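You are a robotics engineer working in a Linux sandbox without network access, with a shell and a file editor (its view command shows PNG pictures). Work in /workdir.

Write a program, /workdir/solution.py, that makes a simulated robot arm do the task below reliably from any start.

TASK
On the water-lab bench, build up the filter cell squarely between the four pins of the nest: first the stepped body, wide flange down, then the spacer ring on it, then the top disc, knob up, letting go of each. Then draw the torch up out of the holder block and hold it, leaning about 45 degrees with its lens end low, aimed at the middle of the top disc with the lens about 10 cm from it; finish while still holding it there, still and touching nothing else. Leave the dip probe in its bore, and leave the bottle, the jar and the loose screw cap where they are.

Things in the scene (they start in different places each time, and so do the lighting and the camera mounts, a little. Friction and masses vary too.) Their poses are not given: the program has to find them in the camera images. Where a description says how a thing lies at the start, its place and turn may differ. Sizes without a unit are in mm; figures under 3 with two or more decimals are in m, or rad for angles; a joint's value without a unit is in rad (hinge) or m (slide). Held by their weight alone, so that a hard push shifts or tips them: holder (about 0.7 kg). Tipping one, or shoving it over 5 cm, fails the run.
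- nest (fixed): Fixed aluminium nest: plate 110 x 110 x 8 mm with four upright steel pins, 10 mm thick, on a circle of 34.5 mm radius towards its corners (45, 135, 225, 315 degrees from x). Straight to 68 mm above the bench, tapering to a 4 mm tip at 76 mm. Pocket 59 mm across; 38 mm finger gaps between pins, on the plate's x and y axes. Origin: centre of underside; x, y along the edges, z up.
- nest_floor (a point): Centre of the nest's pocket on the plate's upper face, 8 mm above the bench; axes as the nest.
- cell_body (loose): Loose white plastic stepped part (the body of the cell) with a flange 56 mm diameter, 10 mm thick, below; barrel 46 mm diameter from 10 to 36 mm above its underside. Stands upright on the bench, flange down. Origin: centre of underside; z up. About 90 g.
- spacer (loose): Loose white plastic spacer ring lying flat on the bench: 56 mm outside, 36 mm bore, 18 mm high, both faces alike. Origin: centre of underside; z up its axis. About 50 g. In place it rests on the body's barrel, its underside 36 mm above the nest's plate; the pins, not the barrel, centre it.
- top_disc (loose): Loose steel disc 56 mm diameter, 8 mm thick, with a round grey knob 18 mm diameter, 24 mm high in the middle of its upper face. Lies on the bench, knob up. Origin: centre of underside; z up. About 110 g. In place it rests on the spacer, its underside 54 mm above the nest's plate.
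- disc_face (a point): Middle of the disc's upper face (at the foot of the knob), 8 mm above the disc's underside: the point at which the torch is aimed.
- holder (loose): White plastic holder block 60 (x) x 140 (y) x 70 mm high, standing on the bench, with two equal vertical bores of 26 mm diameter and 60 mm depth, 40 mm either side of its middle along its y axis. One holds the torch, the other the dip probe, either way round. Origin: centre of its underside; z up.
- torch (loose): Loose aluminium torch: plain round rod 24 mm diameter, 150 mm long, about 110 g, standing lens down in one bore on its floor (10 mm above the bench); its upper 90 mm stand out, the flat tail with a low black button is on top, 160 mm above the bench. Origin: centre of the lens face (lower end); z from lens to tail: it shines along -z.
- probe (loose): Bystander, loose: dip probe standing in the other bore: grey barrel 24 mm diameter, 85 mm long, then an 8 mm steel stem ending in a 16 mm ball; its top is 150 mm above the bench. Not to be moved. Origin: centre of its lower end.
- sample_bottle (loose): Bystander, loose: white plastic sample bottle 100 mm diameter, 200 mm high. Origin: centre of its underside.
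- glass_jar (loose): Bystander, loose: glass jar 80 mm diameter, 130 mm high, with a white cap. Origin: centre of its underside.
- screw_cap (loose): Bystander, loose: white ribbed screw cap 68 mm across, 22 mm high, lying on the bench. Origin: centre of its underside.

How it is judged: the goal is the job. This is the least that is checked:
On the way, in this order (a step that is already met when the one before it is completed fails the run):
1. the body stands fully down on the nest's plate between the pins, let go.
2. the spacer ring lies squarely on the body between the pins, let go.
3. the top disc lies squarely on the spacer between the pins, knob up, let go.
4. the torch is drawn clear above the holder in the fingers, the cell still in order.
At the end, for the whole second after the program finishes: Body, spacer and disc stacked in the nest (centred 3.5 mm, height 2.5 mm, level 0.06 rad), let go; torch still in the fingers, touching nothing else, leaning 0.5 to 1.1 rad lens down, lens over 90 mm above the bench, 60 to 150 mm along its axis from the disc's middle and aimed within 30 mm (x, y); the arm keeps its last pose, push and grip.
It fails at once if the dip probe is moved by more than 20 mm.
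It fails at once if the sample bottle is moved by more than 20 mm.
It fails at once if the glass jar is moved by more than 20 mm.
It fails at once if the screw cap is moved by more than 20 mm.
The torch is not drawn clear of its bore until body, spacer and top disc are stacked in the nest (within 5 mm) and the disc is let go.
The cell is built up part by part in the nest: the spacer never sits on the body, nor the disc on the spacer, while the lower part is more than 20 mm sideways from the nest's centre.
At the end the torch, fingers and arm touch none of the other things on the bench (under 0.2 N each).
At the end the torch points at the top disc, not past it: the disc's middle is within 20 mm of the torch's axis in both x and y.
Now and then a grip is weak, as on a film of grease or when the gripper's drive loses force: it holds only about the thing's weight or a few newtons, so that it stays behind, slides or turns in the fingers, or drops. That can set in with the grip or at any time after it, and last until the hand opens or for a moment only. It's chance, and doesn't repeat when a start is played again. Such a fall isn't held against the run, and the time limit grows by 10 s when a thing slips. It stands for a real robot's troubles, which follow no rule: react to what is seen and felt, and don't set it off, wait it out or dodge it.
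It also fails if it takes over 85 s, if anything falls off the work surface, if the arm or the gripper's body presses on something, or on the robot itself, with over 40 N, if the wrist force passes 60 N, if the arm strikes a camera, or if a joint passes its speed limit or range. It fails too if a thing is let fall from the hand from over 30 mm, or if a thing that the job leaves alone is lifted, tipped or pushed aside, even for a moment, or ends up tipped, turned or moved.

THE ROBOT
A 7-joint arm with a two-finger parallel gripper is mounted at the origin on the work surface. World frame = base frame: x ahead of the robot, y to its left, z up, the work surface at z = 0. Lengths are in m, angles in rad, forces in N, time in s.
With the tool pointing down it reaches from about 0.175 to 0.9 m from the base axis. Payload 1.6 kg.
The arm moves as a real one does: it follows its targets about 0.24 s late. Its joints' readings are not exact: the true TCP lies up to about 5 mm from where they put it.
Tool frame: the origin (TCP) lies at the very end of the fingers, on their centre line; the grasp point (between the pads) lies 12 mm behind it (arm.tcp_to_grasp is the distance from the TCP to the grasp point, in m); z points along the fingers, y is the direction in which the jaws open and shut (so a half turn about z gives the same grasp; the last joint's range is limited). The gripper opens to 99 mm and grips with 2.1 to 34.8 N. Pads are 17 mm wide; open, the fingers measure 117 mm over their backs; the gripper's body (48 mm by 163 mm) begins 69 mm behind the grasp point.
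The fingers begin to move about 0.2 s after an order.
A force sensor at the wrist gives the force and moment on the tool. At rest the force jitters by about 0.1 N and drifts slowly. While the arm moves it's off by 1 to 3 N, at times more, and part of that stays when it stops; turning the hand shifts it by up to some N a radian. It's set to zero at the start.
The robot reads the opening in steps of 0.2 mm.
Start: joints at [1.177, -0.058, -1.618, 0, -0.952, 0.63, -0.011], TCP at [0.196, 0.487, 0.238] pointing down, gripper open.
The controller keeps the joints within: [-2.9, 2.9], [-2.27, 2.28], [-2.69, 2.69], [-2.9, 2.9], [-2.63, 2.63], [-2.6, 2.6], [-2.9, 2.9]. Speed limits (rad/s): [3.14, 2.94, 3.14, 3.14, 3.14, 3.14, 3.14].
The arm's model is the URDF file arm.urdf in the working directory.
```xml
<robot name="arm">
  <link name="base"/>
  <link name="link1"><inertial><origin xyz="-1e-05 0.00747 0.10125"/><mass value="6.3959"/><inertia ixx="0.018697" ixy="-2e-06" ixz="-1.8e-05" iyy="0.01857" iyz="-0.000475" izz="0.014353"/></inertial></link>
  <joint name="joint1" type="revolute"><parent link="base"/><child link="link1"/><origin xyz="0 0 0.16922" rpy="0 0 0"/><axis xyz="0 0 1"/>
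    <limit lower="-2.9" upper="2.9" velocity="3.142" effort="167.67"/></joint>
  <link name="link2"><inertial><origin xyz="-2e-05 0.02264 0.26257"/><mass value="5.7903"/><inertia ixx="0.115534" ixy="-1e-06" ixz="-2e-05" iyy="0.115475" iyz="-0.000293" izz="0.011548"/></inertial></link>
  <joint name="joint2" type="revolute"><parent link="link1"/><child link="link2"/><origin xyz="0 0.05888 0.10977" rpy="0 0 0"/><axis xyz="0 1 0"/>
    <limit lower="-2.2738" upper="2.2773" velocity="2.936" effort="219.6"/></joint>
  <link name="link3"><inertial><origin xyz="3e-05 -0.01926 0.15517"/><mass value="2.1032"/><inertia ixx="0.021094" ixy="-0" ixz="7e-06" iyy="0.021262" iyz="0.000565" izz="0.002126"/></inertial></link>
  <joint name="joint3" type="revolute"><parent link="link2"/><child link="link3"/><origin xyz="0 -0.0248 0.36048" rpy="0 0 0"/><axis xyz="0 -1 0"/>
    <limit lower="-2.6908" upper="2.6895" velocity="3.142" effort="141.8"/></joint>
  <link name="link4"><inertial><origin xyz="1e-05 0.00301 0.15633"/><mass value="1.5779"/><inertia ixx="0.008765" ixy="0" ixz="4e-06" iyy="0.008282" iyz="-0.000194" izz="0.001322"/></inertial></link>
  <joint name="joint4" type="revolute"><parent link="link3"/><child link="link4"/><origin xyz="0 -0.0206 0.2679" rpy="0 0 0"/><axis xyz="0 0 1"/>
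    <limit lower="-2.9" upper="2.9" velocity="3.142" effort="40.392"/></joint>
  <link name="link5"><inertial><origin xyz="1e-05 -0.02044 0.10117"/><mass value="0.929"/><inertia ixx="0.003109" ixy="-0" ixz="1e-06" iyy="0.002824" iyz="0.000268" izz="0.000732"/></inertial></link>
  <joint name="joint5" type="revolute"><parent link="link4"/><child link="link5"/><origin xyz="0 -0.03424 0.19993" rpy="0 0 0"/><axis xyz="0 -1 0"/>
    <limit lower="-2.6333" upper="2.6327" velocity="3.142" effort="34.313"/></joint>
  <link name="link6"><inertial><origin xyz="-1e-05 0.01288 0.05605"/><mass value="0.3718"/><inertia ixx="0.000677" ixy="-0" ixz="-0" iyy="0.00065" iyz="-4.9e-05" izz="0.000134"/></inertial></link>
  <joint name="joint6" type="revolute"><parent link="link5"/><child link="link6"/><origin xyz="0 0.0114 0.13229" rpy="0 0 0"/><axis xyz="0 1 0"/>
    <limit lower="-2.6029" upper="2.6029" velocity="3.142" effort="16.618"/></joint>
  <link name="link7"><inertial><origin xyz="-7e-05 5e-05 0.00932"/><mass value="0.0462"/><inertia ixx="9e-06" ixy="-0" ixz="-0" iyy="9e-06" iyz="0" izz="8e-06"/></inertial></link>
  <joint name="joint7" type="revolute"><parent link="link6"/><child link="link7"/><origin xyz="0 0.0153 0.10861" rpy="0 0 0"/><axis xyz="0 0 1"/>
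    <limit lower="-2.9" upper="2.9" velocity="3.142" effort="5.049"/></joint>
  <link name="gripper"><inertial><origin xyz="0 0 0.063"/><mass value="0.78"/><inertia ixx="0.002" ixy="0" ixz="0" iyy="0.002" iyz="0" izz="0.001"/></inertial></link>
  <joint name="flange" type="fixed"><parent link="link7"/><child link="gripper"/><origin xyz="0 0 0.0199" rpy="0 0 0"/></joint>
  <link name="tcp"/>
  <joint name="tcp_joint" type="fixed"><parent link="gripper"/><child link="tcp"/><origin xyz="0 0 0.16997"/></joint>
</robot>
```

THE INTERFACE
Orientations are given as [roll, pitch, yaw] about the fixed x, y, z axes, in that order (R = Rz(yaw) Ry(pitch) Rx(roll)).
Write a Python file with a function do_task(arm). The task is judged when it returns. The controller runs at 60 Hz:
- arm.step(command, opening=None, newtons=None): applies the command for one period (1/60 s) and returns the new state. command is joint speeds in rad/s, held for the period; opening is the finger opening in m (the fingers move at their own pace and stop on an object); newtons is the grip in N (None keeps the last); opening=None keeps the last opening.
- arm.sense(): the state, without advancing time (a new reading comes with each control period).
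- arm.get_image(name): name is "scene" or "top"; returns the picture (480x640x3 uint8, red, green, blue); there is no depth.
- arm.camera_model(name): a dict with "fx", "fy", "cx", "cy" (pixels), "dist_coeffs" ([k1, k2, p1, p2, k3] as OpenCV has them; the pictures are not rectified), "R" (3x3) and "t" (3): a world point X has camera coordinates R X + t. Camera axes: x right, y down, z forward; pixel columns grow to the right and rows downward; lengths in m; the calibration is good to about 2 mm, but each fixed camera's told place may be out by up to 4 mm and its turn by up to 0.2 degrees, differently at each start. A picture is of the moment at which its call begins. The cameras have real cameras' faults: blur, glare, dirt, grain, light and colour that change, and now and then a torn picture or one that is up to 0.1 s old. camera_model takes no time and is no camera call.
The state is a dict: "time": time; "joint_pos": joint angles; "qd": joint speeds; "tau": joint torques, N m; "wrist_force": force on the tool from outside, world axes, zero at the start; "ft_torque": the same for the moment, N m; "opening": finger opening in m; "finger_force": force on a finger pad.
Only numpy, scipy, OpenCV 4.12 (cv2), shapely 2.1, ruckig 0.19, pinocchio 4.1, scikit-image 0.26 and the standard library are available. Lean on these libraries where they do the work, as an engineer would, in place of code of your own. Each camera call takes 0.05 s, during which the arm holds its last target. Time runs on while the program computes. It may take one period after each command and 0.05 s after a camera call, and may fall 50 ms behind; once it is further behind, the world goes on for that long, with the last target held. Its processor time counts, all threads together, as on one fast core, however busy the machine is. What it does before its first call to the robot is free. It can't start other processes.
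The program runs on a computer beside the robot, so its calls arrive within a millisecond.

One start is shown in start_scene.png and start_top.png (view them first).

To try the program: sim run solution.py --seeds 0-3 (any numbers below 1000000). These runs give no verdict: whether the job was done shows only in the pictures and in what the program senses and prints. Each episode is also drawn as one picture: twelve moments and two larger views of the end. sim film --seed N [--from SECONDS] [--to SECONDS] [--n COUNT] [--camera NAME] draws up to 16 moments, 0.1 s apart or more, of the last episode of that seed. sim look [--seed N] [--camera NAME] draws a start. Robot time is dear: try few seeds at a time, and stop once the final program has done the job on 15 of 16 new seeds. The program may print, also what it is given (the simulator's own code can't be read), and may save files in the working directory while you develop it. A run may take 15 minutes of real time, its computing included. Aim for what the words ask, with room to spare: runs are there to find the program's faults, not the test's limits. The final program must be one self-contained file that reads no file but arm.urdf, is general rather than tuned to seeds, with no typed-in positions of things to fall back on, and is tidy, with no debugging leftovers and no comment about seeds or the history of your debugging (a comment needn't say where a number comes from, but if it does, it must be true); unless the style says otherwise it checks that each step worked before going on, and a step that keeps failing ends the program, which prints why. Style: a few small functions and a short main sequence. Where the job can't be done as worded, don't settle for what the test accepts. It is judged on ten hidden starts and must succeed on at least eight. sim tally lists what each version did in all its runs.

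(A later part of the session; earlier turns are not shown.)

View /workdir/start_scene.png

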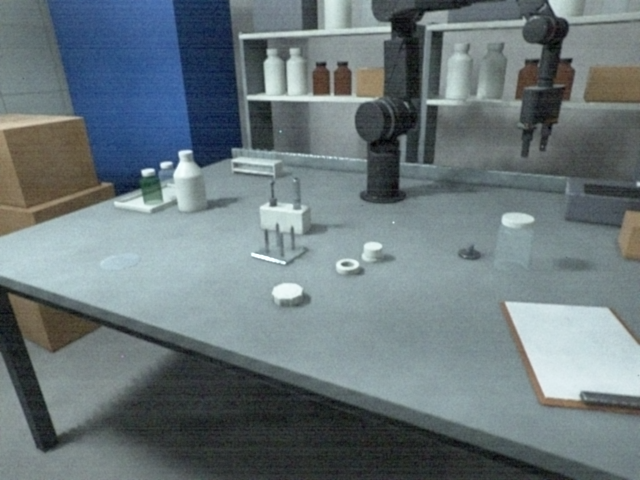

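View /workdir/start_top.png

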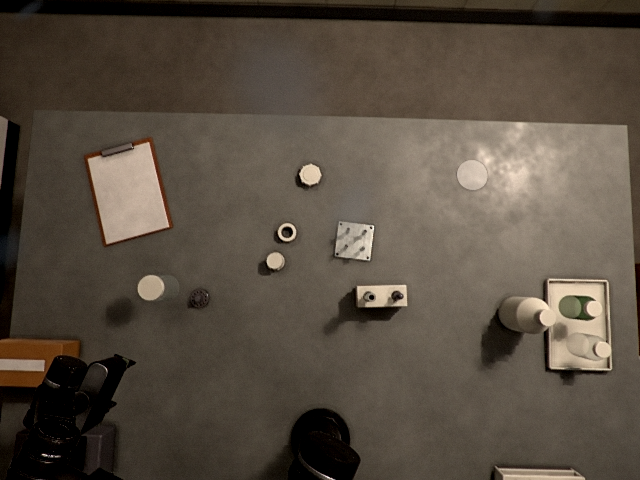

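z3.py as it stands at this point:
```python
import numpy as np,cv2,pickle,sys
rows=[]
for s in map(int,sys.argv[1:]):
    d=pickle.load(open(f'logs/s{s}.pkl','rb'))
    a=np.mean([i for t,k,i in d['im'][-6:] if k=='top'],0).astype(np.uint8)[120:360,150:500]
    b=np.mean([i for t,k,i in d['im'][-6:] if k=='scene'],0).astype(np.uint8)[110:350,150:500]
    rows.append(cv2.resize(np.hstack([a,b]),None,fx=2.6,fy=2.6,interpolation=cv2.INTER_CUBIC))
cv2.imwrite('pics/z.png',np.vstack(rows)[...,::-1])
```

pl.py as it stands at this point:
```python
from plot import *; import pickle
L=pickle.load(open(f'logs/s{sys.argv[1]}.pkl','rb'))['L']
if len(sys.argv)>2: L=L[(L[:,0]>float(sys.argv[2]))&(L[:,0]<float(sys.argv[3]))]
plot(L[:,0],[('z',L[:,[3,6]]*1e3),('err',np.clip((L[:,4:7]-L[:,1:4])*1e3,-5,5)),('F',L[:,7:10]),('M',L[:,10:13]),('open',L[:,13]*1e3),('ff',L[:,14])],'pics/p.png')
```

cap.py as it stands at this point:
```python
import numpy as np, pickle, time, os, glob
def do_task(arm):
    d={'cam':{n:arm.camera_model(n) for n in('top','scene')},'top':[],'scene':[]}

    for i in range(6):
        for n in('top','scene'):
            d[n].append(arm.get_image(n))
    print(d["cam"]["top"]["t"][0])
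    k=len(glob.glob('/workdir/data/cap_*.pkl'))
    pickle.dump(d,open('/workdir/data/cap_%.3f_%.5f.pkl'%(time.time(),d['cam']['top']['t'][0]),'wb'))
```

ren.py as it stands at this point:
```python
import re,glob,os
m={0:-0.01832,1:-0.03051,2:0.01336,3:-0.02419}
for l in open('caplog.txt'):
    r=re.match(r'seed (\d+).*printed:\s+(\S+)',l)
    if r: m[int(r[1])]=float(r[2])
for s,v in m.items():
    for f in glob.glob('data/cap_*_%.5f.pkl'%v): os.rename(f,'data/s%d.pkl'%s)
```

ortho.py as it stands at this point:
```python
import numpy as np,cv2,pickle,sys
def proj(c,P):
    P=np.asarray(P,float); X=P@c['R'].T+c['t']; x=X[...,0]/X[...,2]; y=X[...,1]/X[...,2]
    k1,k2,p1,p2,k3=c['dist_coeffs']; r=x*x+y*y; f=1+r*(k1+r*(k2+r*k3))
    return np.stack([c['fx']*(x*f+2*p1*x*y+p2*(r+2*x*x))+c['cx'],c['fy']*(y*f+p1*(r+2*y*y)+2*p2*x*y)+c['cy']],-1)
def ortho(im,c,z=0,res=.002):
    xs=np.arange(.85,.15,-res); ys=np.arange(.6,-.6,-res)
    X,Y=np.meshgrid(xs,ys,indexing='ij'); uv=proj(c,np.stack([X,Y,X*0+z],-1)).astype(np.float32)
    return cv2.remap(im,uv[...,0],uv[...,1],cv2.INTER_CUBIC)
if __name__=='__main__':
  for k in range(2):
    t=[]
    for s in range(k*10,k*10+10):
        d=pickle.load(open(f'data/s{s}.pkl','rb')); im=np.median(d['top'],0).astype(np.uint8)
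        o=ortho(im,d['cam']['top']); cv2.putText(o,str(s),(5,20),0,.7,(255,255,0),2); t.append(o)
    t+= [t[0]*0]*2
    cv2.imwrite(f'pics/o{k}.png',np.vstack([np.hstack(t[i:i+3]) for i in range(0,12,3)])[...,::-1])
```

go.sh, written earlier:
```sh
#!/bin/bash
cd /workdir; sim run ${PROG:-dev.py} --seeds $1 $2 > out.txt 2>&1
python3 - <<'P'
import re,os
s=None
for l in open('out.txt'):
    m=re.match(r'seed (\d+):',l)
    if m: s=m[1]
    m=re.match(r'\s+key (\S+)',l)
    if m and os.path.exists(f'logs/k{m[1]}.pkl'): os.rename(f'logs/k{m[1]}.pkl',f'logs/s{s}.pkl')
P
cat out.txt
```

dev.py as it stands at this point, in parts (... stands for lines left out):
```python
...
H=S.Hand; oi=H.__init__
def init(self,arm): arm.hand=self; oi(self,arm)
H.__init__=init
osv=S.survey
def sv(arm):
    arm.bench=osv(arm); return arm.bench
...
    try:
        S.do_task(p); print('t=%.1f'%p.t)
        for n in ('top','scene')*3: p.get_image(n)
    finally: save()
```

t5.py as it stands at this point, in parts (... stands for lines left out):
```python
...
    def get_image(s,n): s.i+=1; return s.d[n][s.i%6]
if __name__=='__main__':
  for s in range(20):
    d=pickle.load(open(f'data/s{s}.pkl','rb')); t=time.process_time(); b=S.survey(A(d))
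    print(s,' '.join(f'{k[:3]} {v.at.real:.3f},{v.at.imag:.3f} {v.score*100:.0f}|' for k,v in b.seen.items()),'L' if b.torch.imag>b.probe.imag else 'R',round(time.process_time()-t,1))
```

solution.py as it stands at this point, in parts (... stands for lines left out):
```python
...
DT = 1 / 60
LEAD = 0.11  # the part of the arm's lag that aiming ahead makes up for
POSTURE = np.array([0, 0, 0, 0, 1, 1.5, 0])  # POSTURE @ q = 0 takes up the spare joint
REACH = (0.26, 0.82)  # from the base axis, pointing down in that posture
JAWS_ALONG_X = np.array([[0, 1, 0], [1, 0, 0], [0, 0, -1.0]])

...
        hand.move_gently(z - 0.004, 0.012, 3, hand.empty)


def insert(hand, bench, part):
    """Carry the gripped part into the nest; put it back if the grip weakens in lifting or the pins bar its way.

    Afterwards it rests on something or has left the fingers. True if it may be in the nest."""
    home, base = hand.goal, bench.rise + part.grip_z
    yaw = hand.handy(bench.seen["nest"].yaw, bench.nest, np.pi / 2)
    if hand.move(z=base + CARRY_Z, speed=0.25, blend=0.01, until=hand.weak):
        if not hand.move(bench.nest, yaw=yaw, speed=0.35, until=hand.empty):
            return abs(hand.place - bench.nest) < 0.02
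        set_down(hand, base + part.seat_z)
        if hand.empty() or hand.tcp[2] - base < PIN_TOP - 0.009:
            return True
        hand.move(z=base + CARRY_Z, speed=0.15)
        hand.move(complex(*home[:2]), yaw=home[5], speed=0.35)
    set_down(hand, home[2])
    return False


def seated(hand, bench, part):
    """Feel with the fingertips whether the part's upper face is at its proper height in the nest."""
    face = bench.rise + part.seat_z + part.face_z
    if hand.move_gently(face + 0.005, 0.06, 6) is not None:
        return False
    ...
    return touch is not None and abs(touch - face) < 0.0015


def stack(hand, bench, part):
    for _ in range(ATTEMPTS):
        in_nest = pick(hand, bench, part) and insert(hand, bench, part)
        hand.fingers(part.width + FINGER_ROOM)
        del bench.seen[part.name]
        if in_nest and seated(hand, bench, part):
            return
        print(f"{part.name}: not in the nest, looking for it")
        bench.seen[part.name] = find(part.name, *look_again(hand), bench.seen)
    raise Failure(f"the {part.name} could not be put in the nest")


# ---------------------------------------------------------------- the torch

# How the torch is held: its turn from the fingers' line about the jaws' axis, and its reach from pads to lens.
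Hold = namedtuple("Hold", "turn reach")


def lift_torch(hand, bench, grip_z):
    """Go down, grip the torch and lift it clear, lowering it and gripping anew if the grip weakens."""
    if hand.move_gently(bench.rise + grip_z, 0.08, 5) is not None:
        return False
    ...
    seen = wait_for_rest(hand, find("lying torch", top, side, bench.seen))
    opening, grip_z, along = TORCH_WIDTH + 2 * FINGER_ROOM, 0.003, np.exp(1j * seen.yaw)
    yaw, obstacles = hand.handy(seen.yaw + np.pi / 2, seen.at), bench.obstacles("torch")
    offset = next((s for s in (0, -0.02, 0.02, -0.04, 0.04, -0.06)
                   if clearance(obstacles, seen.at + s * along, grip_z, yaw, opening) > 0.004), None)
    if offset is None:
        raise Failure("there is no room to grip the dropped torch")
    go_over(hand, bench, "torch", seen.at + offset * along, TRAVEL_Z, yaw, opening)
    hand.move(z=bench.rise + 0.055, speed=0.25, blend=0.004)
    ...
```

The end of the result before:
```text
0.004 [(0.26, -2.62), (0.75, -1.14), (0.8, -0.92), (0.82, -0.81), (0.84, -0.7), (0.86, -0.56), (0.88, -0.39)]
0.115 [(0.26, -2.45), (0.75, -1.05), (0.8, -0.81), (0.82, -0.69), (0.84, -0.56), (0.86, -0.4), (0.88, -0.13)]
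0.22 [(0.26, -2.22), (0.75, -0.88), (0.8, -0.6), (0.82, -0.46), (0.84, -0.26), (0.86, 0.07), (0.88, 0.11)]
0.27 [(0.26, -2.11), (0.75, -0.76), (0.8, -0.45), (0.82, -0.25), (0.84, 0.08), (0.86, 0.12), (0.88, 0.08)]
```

```bash
cd /workdir; sed -i 's/REACH = (0.26, 0.82)/REACH = (0.26, 0.80)/' solution.py
python3 - <<'E'
d=open('dev.py').read()
d=d.replace("osv=S.survey","S.print=lambda m:print('[%.1f]'%PP[0].t,m)\nPP=[]\nosv=S.survey").replace("p=P(arm);","p=P(arm); PP.append(p);")
d=d.replace("    finally: save()","""    finally:
        save(); w=[(r['time'],r['finger_force'],r['opening']) for r,g,o,n in p.L if o==0 and n>5]; ev=[]
        for (t0,f0,o0),(t1,f1,o1) in zip(w,w[1:]):
            if t1-t0>.5: g0=t1
            if f0>=10.5 and f1<10.5: ev.append((round(t1,2),round(float(o1)*1000)))
        print('force dips',ev)""")
open('dev.py','w').write(d)
E
cat > faults.txt <<'E'
{5:{'body':.07,'torch':('t',1.9,.5,.03)},9:{'disc':.002,'torch':('t',.55)},10:{'spacer':.09,'torch':('t',2.6,.5,.03)},11:{'torch':('t',1.5,.5,.03)}}
E
./go.sh 5; ./go.sh 9-11
```

```text
seed 5: ran (25.55 s, 1.22 s of it while the program computed)
  peaks (forces smoothed over 0.04 s; joint_speed as a share of its limit): {'wrist_N': 9.29, 'joint_speed': 0.7}
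  printed:
    key -0.01797
    [11.2] nest felt 4.0 mm from where it was seen
    INJECT body 17.8 0.068
    [21.3] body: not in the nest, looking for it
    [23.4] stopped: no body is to be seen on the bench in a position to work with
    t=23.4
    force dips [(18.18, 50)]
seed 5 drawn, picture: /workdir/pics/film_31_5.png
1 run
seed 9: ran (61.28 s, 1.02 s of it while the program computed)
  peaks (forces smoothed over 0.04 s; joint_speed as a share of its limit): {'wrist_N': 28.65, 'joint_speed': 0.7}
  printed:
    key -0.00864
    [11.0] nest felt 2.8 mm from where it was seen
    [22.9] body: upper face felt -0.1 mm from its proper height
    [34.5] spacer: upper face felt -0.1 mm from its proper height
    INJECT disc 41.62 0.001
    [44.3] disc: upper face felt -0.0 mm from its proper height
    INJECT torch 48.33 0.356
    [48.5] torch: the grip is weak, lowering it to grip anew
    [49.0] torch: not in the fingers, looking for it
    [58.2] torch: lens seen 96 mm from the pads, turned +1.5 degrees
    [59.7] done: the cell is stacked and the torch is aimed at it
    t=59.7
    force dips [(28.38, 78), (39.64, 40), (41.99, 22), (48.71, 28)]
seed 10: ran (80.03 s, 3.75 s of it while the program computed)
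  peaks (forces smoothed over 0.04 s; joint_speed as a share of its limit): {'wrist_N': 12.56, 'joint_speed': 0.7}
  printed:
    key 0.03258
    [11.2] nest felt 7.3 mm from where it was seen
    [23.7] body: upper face felt -0.2 mm from its proper height
    INJECT spacer 30.34 0.09
    [34.0] spacer: not in the nest, looking for it
    [46.9] spacer: upper face felt -0.1 mm from its proper height
    [53.2] disc: not in the nest, looking for it
    [65.7] disc: upper face felt -0.2 mm from its proper height
    INJECT torch 71.26 0.173
    [71.4] torch: lens seen 96 mm from the pads, turned +0.0 degrees
    [72.4] torch: not in the fingers, looking for it
    [78.2] stopped: the torch is out of reach
    t=78.2
    force dips [(28.91, 78), (30.71, 60), (51.91, 40), (52.41, 18), (71.78, 54)]
seed 11: ran (65.61 s, 3.38 s of it while the program computed)
  peaks (forces smoothed over 0.04 s; joint_speed as a share of its limit): {'wrist_N': 12.58, 'joint_speed': 0.7}
  printed:
    key 0.00881
    [11.2] nest felt 8.7 mm from where it was seen
    [23.5] body: upper face felt +0.1 mm from its proper height
    [34.4] spacer: upper face felt +0.1 mm from its proper height
    [44.5] disc: upper face felt +0.2 mm from its proper height
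    INJECT torch 49.39 0.28
    [50.6] torch: not in the fingers, looking for it
    [62.8] torch: lens not made out, going by where it was gripped
    [64.0] done: the cell is stacked and the torch is aimed at it
    t=64.0
    force dips [(28.71, 78), (39.48, 40), (49.91, 54)]
seed 9 drawn, picture: /workdir/pics/film_34_9.png
seed 10 drawn, picture: /workdir/pics/film_34_10.png
seed 11 drawn, picture: /workdir/pics/film_34_11.png
3 run
```

```bash
cd /workdir; python3 z3.py 5 10 11; python3 pl.py 9 40 51
```

View /workdir/pics/z.png

View /workdir/pics/p.png

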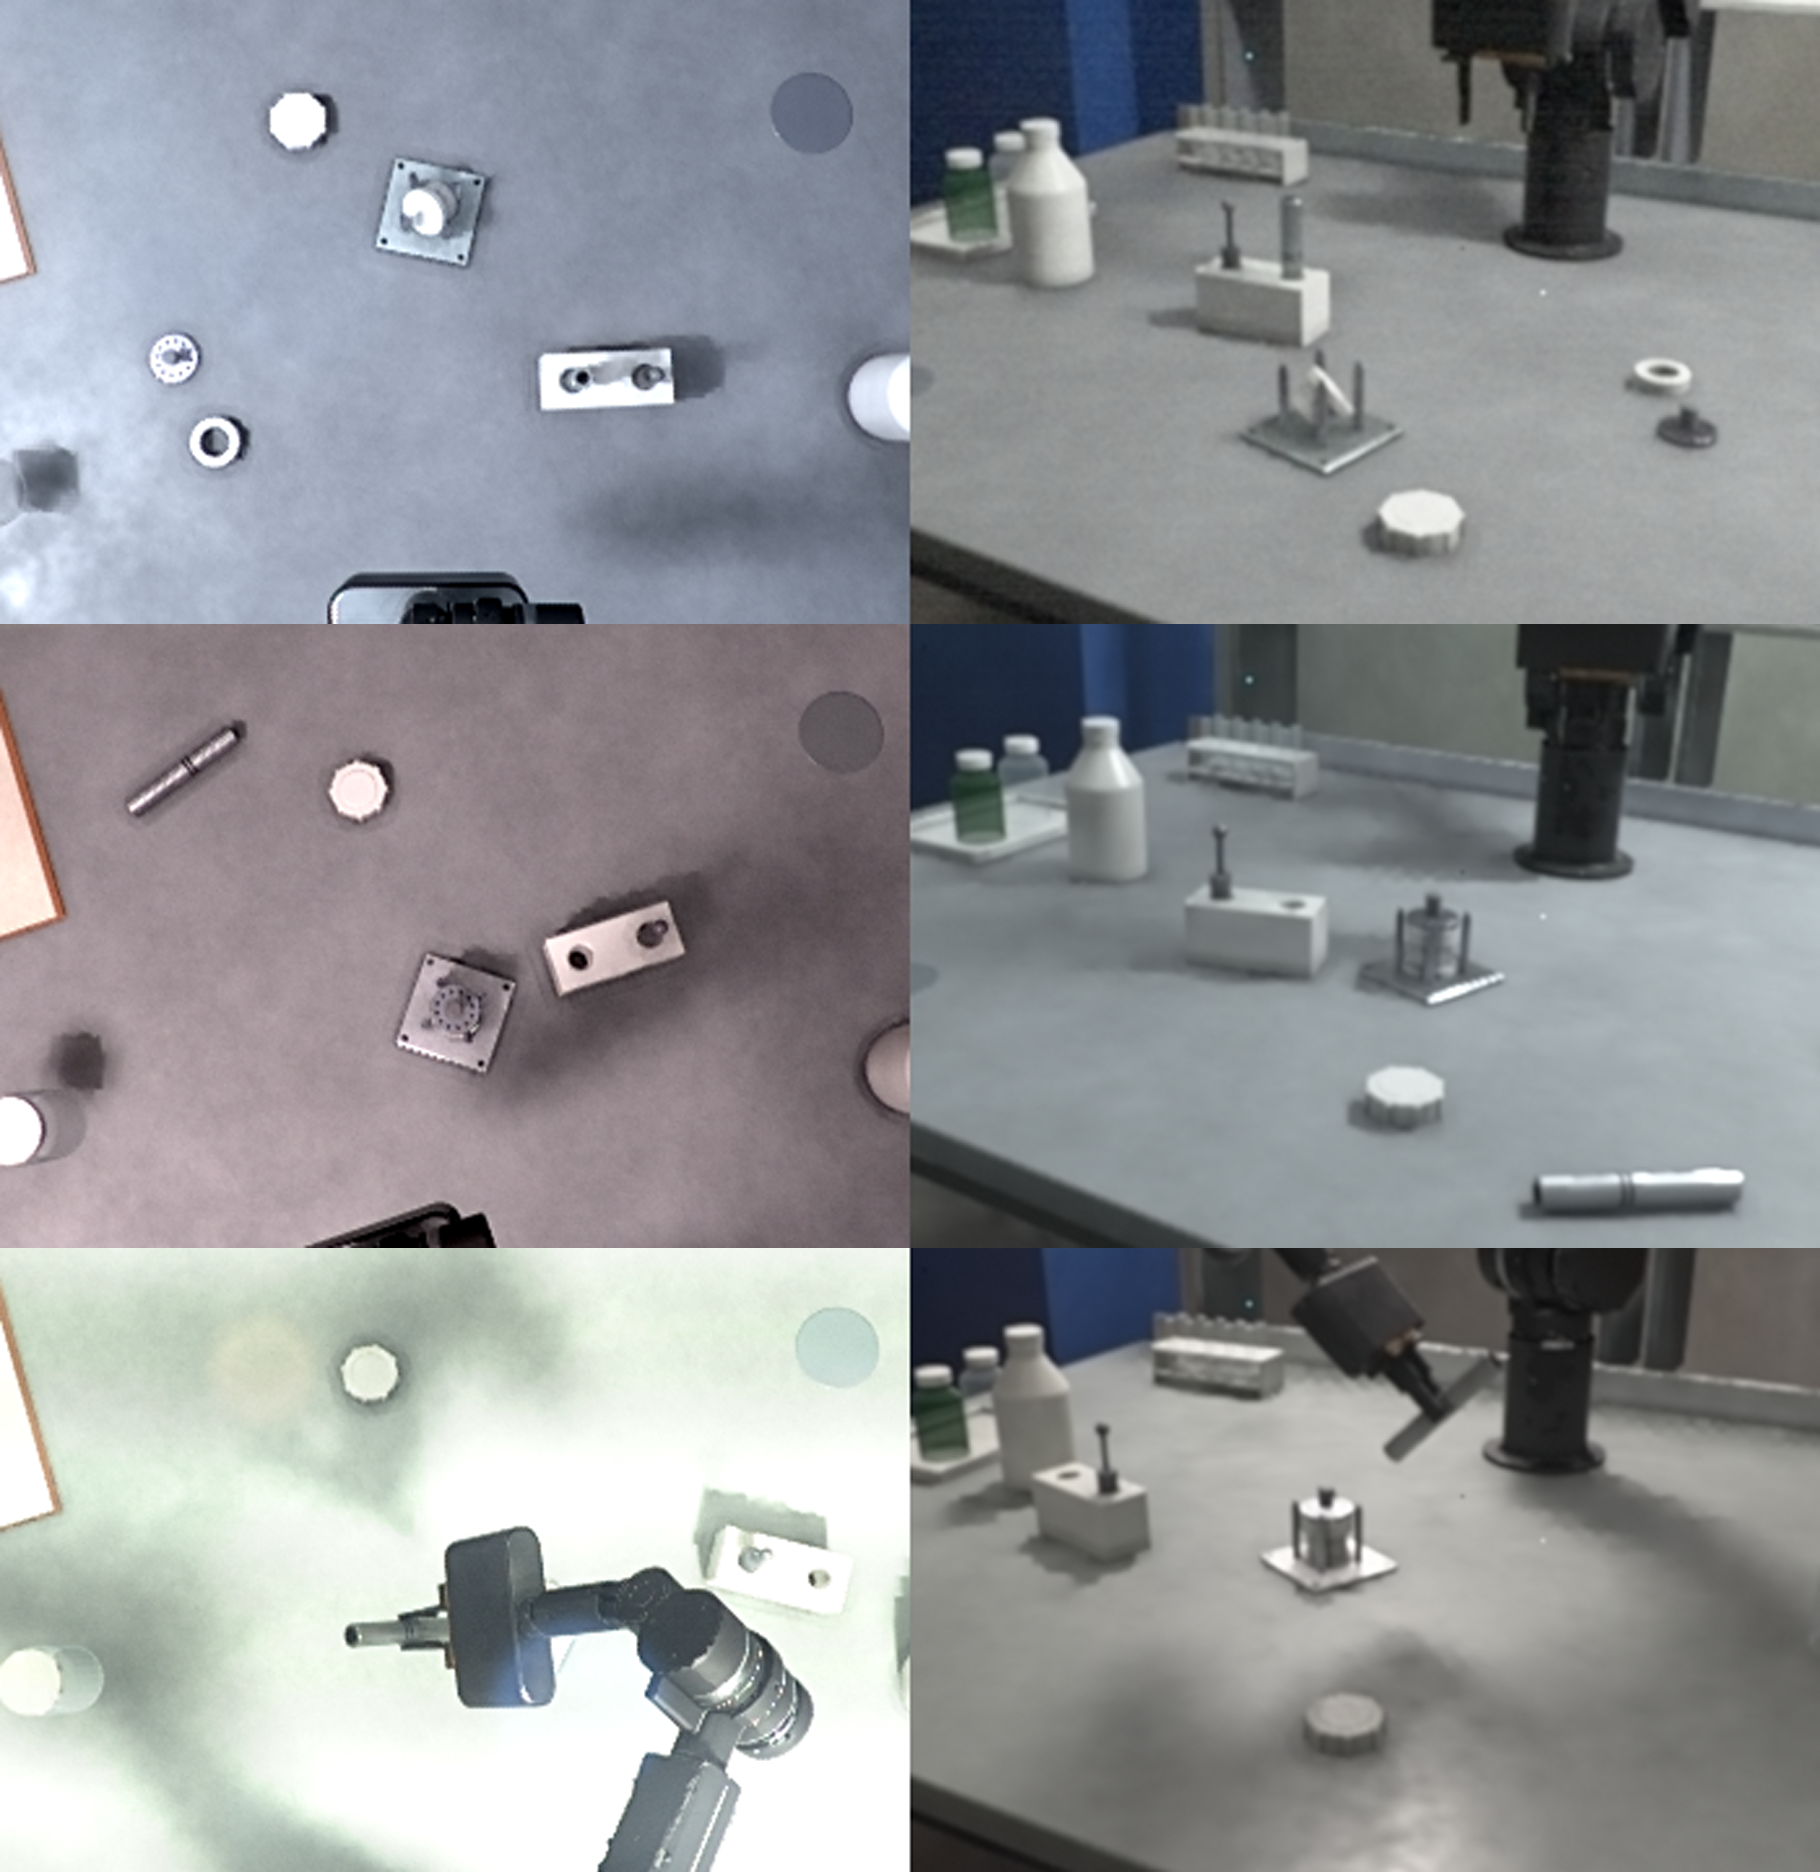

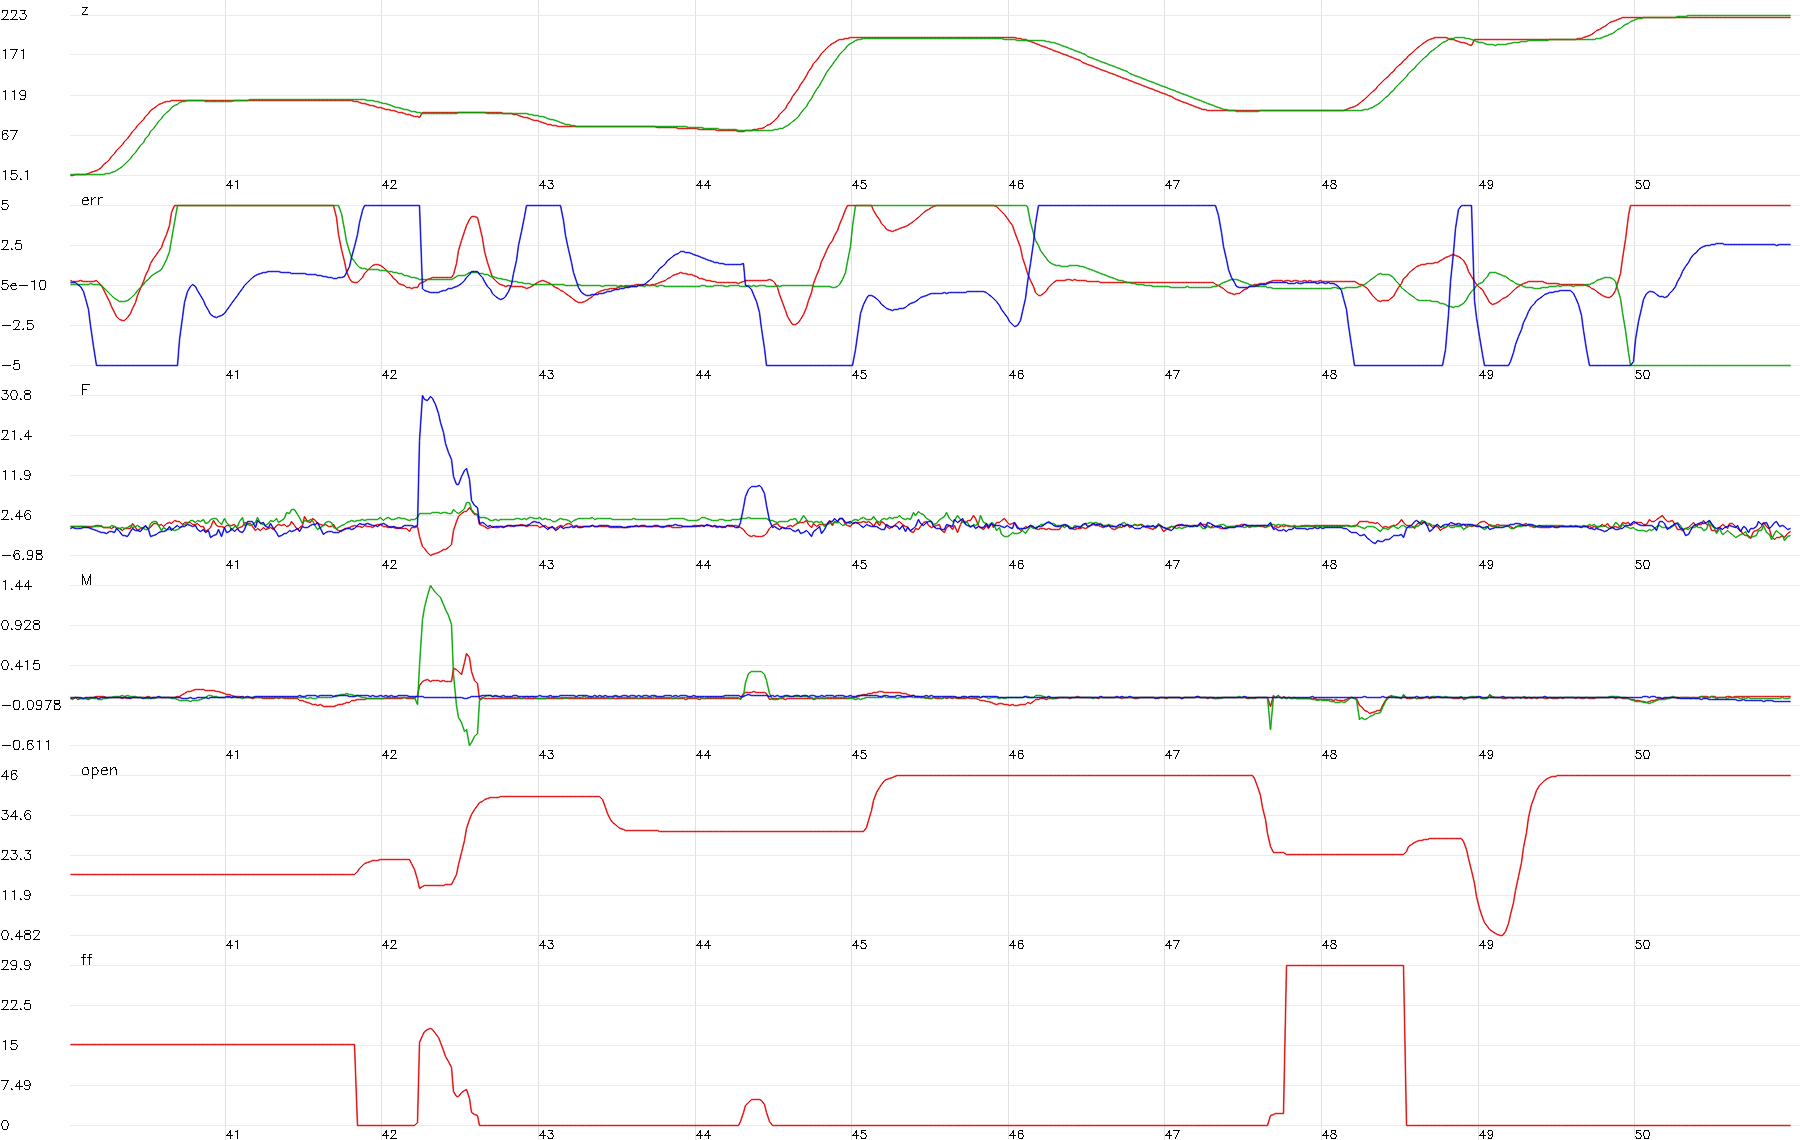

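```bash
cd /workdir; python3 - <<'E'
s=open('solution.py').read()
a=s.index("def insert("); b=s.index("def seated(")
s=s[:a]+'''def insert(hand, bench, part):
    """Carry the gripped part into the nest; put it back if the grip weakens short of the pins or they bar its way.

    Afterwards it rests on something or has left the fingers. True if it may be in the nest."""
    def turn_back():
        return hand.weak() and abs(hand.place - bench.nest) > 0.12

    home, base = hand.goal, bench.rise + part.grip_z
    yaw = hand.handy(bench.seen["nest"].yaw, bench.nest, np.pi / 2)
    if hand.move(z=base + CARRY_Z, speed=0.25, blend=0.01, until=hand.weak):
        if hand.move(bench.nest, yaw=yaw, speed=0.35, until=turn_back):
            set_down(hand, base + part.seat_z)
            if hand.empty() or hand.tcp[2] - base < PIN_TOP - 0.009:
                return True
            hand.move(z=base + CARRY_Z, speed=0.15)
        hand.move(complex(*home[:2]), yaw=home[5], speed=0.35)
    set_down(hand, home[2])
    return False


'''+s[b:]
s=s.replace('''        if not hand.move(bench.nest, yaw=yaw, speed=0.35, until=turn_back)''','XX')
s=s.replace('''        if hand.move(bench.nest, yaw=yaw, speed=0.35, until=turn_back):
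''','''        if hand.move(bench.nest, yaw=yaw, speed=0.35, until=turn_back):
''')
a=s.index("def stack("); b=s.index("# ---------------------------------------------------------------- the torch")
s=s[:a]+'''def stack(hand, bench, part):
    opening, nest = part.width + FINGER_ROOM, bench.seen["nest"]
    for _ in range(ATTEMPTS):
        in_nest = pick(hand, bench, part) and insert(hand, bench, part)
        hand.fingers(opening)
        del bench.seen[part.name]
        if in_nest and seated(hand, bench, part):
            return
        print(f"{part.name}: not in the nest, looking for it")
        try:
            bench.seen[part.name] = find(part.name, *look_again(hand), bench.seen)
        except Failure:  # not on the bench: it may have fallen into place
            go_over(hand, bench, "nest", nest.at, 0.140, hand.handy(nest.yaw, nest.at, np.pi / 2), opening)
            if seated(hand, bench, part):
                return
            raise
    raise Failure(f"the {part.name} could not be put in the nest")


'''+s[b:]
s=s.replace('''    offset = next((s for s in (0, -0.02, 0.02, -0.04, 0.04, -0.06)
                   if clearance(obstacles, seen.at + s * along, grip_z, yaw, opening) > 0.004), None)
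    if offset is None:
        raise Failure("there is no room to grip the dropped torch")''','''    offset = next((s for s in (0, -0.02, 0.02, -0.04, 0.04, -0.06) if abs(seen.at + s * along) < REACH[1]
                   and clearance(obstacles, seen.at + s * along, grip_z, yaw, opening) > 0.004), None)
    if offset is None:
        raise Failure("the dropped torch lies where the hand cannot get at it")''')
open('solution.py','w').write(s)
d=open('dev.py').read()
d=d.replace("osv=S.survey","""omg=H.move_gently; MG=[]
def mg(self,z,speed,limit,*a):
    p=PP[0]; n=len(p.L); rest=self.state['wrist_force'][2]; r=omg(self,z,speed,limit,*a)
    f=[x[0]['wrist_force'][2]-rest for x in p.L[n:]]; f=f if r is None else f[:-4]
    if f: MG.append((limit,max(f)))
    return r
H.move_gently=mg
osv=S.survey""").replace("print('force dips',ev)","print('force dips',[e for e in ev if e[1] not in (78,40,68)],'noise',{l:round(float(max(f for k,f in MG if k==l)),1) for l in sorted({k for k,f in MG})})")
open('dev.py','w').write(d)
E
echo '{}' > faults.txt
sim run cap.py --seeds 100-131 | grep -v peaks | tr '\n' ' ' | sed 's/seed/\nseed/g' > caplog.txt; python3 ren.py
cat > t9.py <<'E'
from t5 import *; from ortho import proj
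tiles=[]
seeds=list(range(int(sys.argv[1]),int(sys.argv[2])))
for s in seeds:
    d=pickle.load(open(f'data/s{s}.pkl','rb')); a=A(d); b=S.survey(a); top,side=S.View(a,'top',6),S.View(a,'scene',4)
    lk=[]
    for bore in (b.torch,b.probe):
        facing = [np.angle(complex(*side.eye[:2]) - bore)]
        lk.append([S.best_near(top,S.TORCH_BUTTON,bore).score]+[S.best_near(side, [(0.118, S.sides(0.1, w), S.DARK, 1)], bore, facing, 0.012).score for w in (.024,.01)])
    lk=np.array(lk)
    print(s,[round(v.score*100) for v in b.seen.values()],lk.round(2).tolist(),((lk[0]-lk[1])@[1,1,-1]).round(2))
    im=cv2.resize(np.mean(d['top'],0).astype(np.uint8),None,fx=1.2,fy=1.2)
    for k,z,at in [(k,{'nest':.008,'disc':.008}.get(k,S.SIZES[k][1]),v.at) for k,v in b.seen.items()]+[('T',.16,b.torch)]:
        u,v=(proj(d['cam']['top'],[at.real,at.imag,z])*1.2).astype(int); cv2.circle(im,(u,v),2,(255,0,0),-1); cv2.putText(im,k[:3],(u+8,v-12),0,.45,(255,255,0) if im.mean()<150 else (0,0,255))
    im=im[170:440,130:720].copy(); cv2.putText(im,str(s),(5,20),0,.6,(0,255,0),2); tiles.append(im)
tiles+=[tiles[0]*0]*(-len(tiles)%3)
cv2.imwrite(sys.argv[3],np.vstack([np.hstack(tiles[i:i+3]) for i in range(0,len(tiles),3)])[...,::-1])
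E
(OMP_NUM_THREADS=1 python3 t9.py 100 116 pics/o0.png > a.txt &  OMP_NUM_THREADS=1 python3 t9.py 116 132 pics/o1.png > b.txt; wait); cat a.txt b.txt
```

View /workdir/pics/o0.png

View /workdir/pics/o1.png

```text
100 [88, 80, 98, 96, 92, 73, 64, 99] [[0.98, 0.48, 0.74], [0.69, 0.47, 0.93]] 0.48
101 [91, 93, 99, 96, 97, 74, 61, 99] [[0.98, 1.0, 0.88], [0.76, 0.58, 1.0]] 0.76
102 [92, 88, 99, 97, 97, 86, 66, 99] [[0.98, 0.83, 0.52], [0.82, 0.49, 0.61]] 0.59
103 [92, 73, 99, 96, 88, 63, 61, 67] [[0.98, 0.98, 0.8], [0.8, 0.52, 0.99]] 0.83
104 [89, 89, 99, 96, 96, 60, 62, 98] [[0.98, 0.98, 0.64], [0.64, 0.41, 0.82]] 1.08
105 [96, 83, 99, 92, 83, 73, 65, 98] [[0.97, 0.84, 0.61], [0.59, 0.49, 0.98]] 1.1
106 [90, 84, 99, 96, 86, 89, 69, 98] [[0.96, 0.94, 0.87], [0.76, 0.6, 0.98]] 0.65
107 [92, 83, 99, 96, 89, 73, 60, 94] [[0.98, 0.99, 0.55], [0.46, 0.52, 0.97]] 1.41
108 [94, 86, 100, 96, 89, 84, 64, 99] [[0.98, 0.83, 0.88], [0.54, 0.8, 0.89]] 0.47
109 [92, 85, 99, 96, 95, 68, 59, 98] [[0.98, 0.99, 0.63], [0.57, 0.5, 0.99]] 1.27
110 [94, 87, 99, 96, 95, 71, 59, 99] [[0.98, 0.99, 0.76], [0.65, 0.57, 0.99]] 1.0
111 [83, 88, 99, 96, 94, 72, 59, 98] [[0.97, 0.99, 0.7], [0.7, 0.57, 1.0]] 1.0
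112 [88, 81, 99, 95, 91, 69, 54, 98] [[0.96, 0.76, 0.65], [0.61, 0.52, 0.96]] 0.9
113 [88, 83, 99, 96, 93, 61, 62, 96] [[0.98, 0.99, 0.8], [0.39, 0.5, 0.97]] 1.25
114 [86, 77, 99, 97, 88, 83, 63, 99] [[0.98, 0.83, 0.7], [0.64, 0.43, 0.89]] 0.92
115 [90, 77, 98, 95, 86, 59, 58, 95] [[0.97, 0.93, 0.78], [0.52, 0.46, 0.91]] 1.04
116 [92, 87, 97, 96, 76, 83, 70, 72] [[0.97, 0.23, 0.69], [0.68, 0.5, 0.95]] 0.28
117 [90, 87, 99, 96, 92, 82, 45, 96] [[0.94, 0.98, 0.92], [0.69, 0.5, 0.97]] 0.78
Traceback (most recent call last):
  File "/workdir/t9.py", line 5, in <module>
    d=pickle.load(open(f'data/s{s}.pkl','rb')); a=A(d); b=S.survey(a); top,side=S.View(a,'top',6),S.View(a,'scene',4)
                                                          ~~~~~~~~^^^
  File "/workdir/solution.py", line 234, in survey
    seen[name] = find(name, top, side, seen)
                 ~~~~^^^^^^^^^^^^^^^^^^^^^^^
  File "/workdir/solution.py", line 172, in find
    raise Failure(f"no {name} is to be seen on the bench in a position to work with")
solution.Failure: no disc is to be seen on the bench in a position to work with
```

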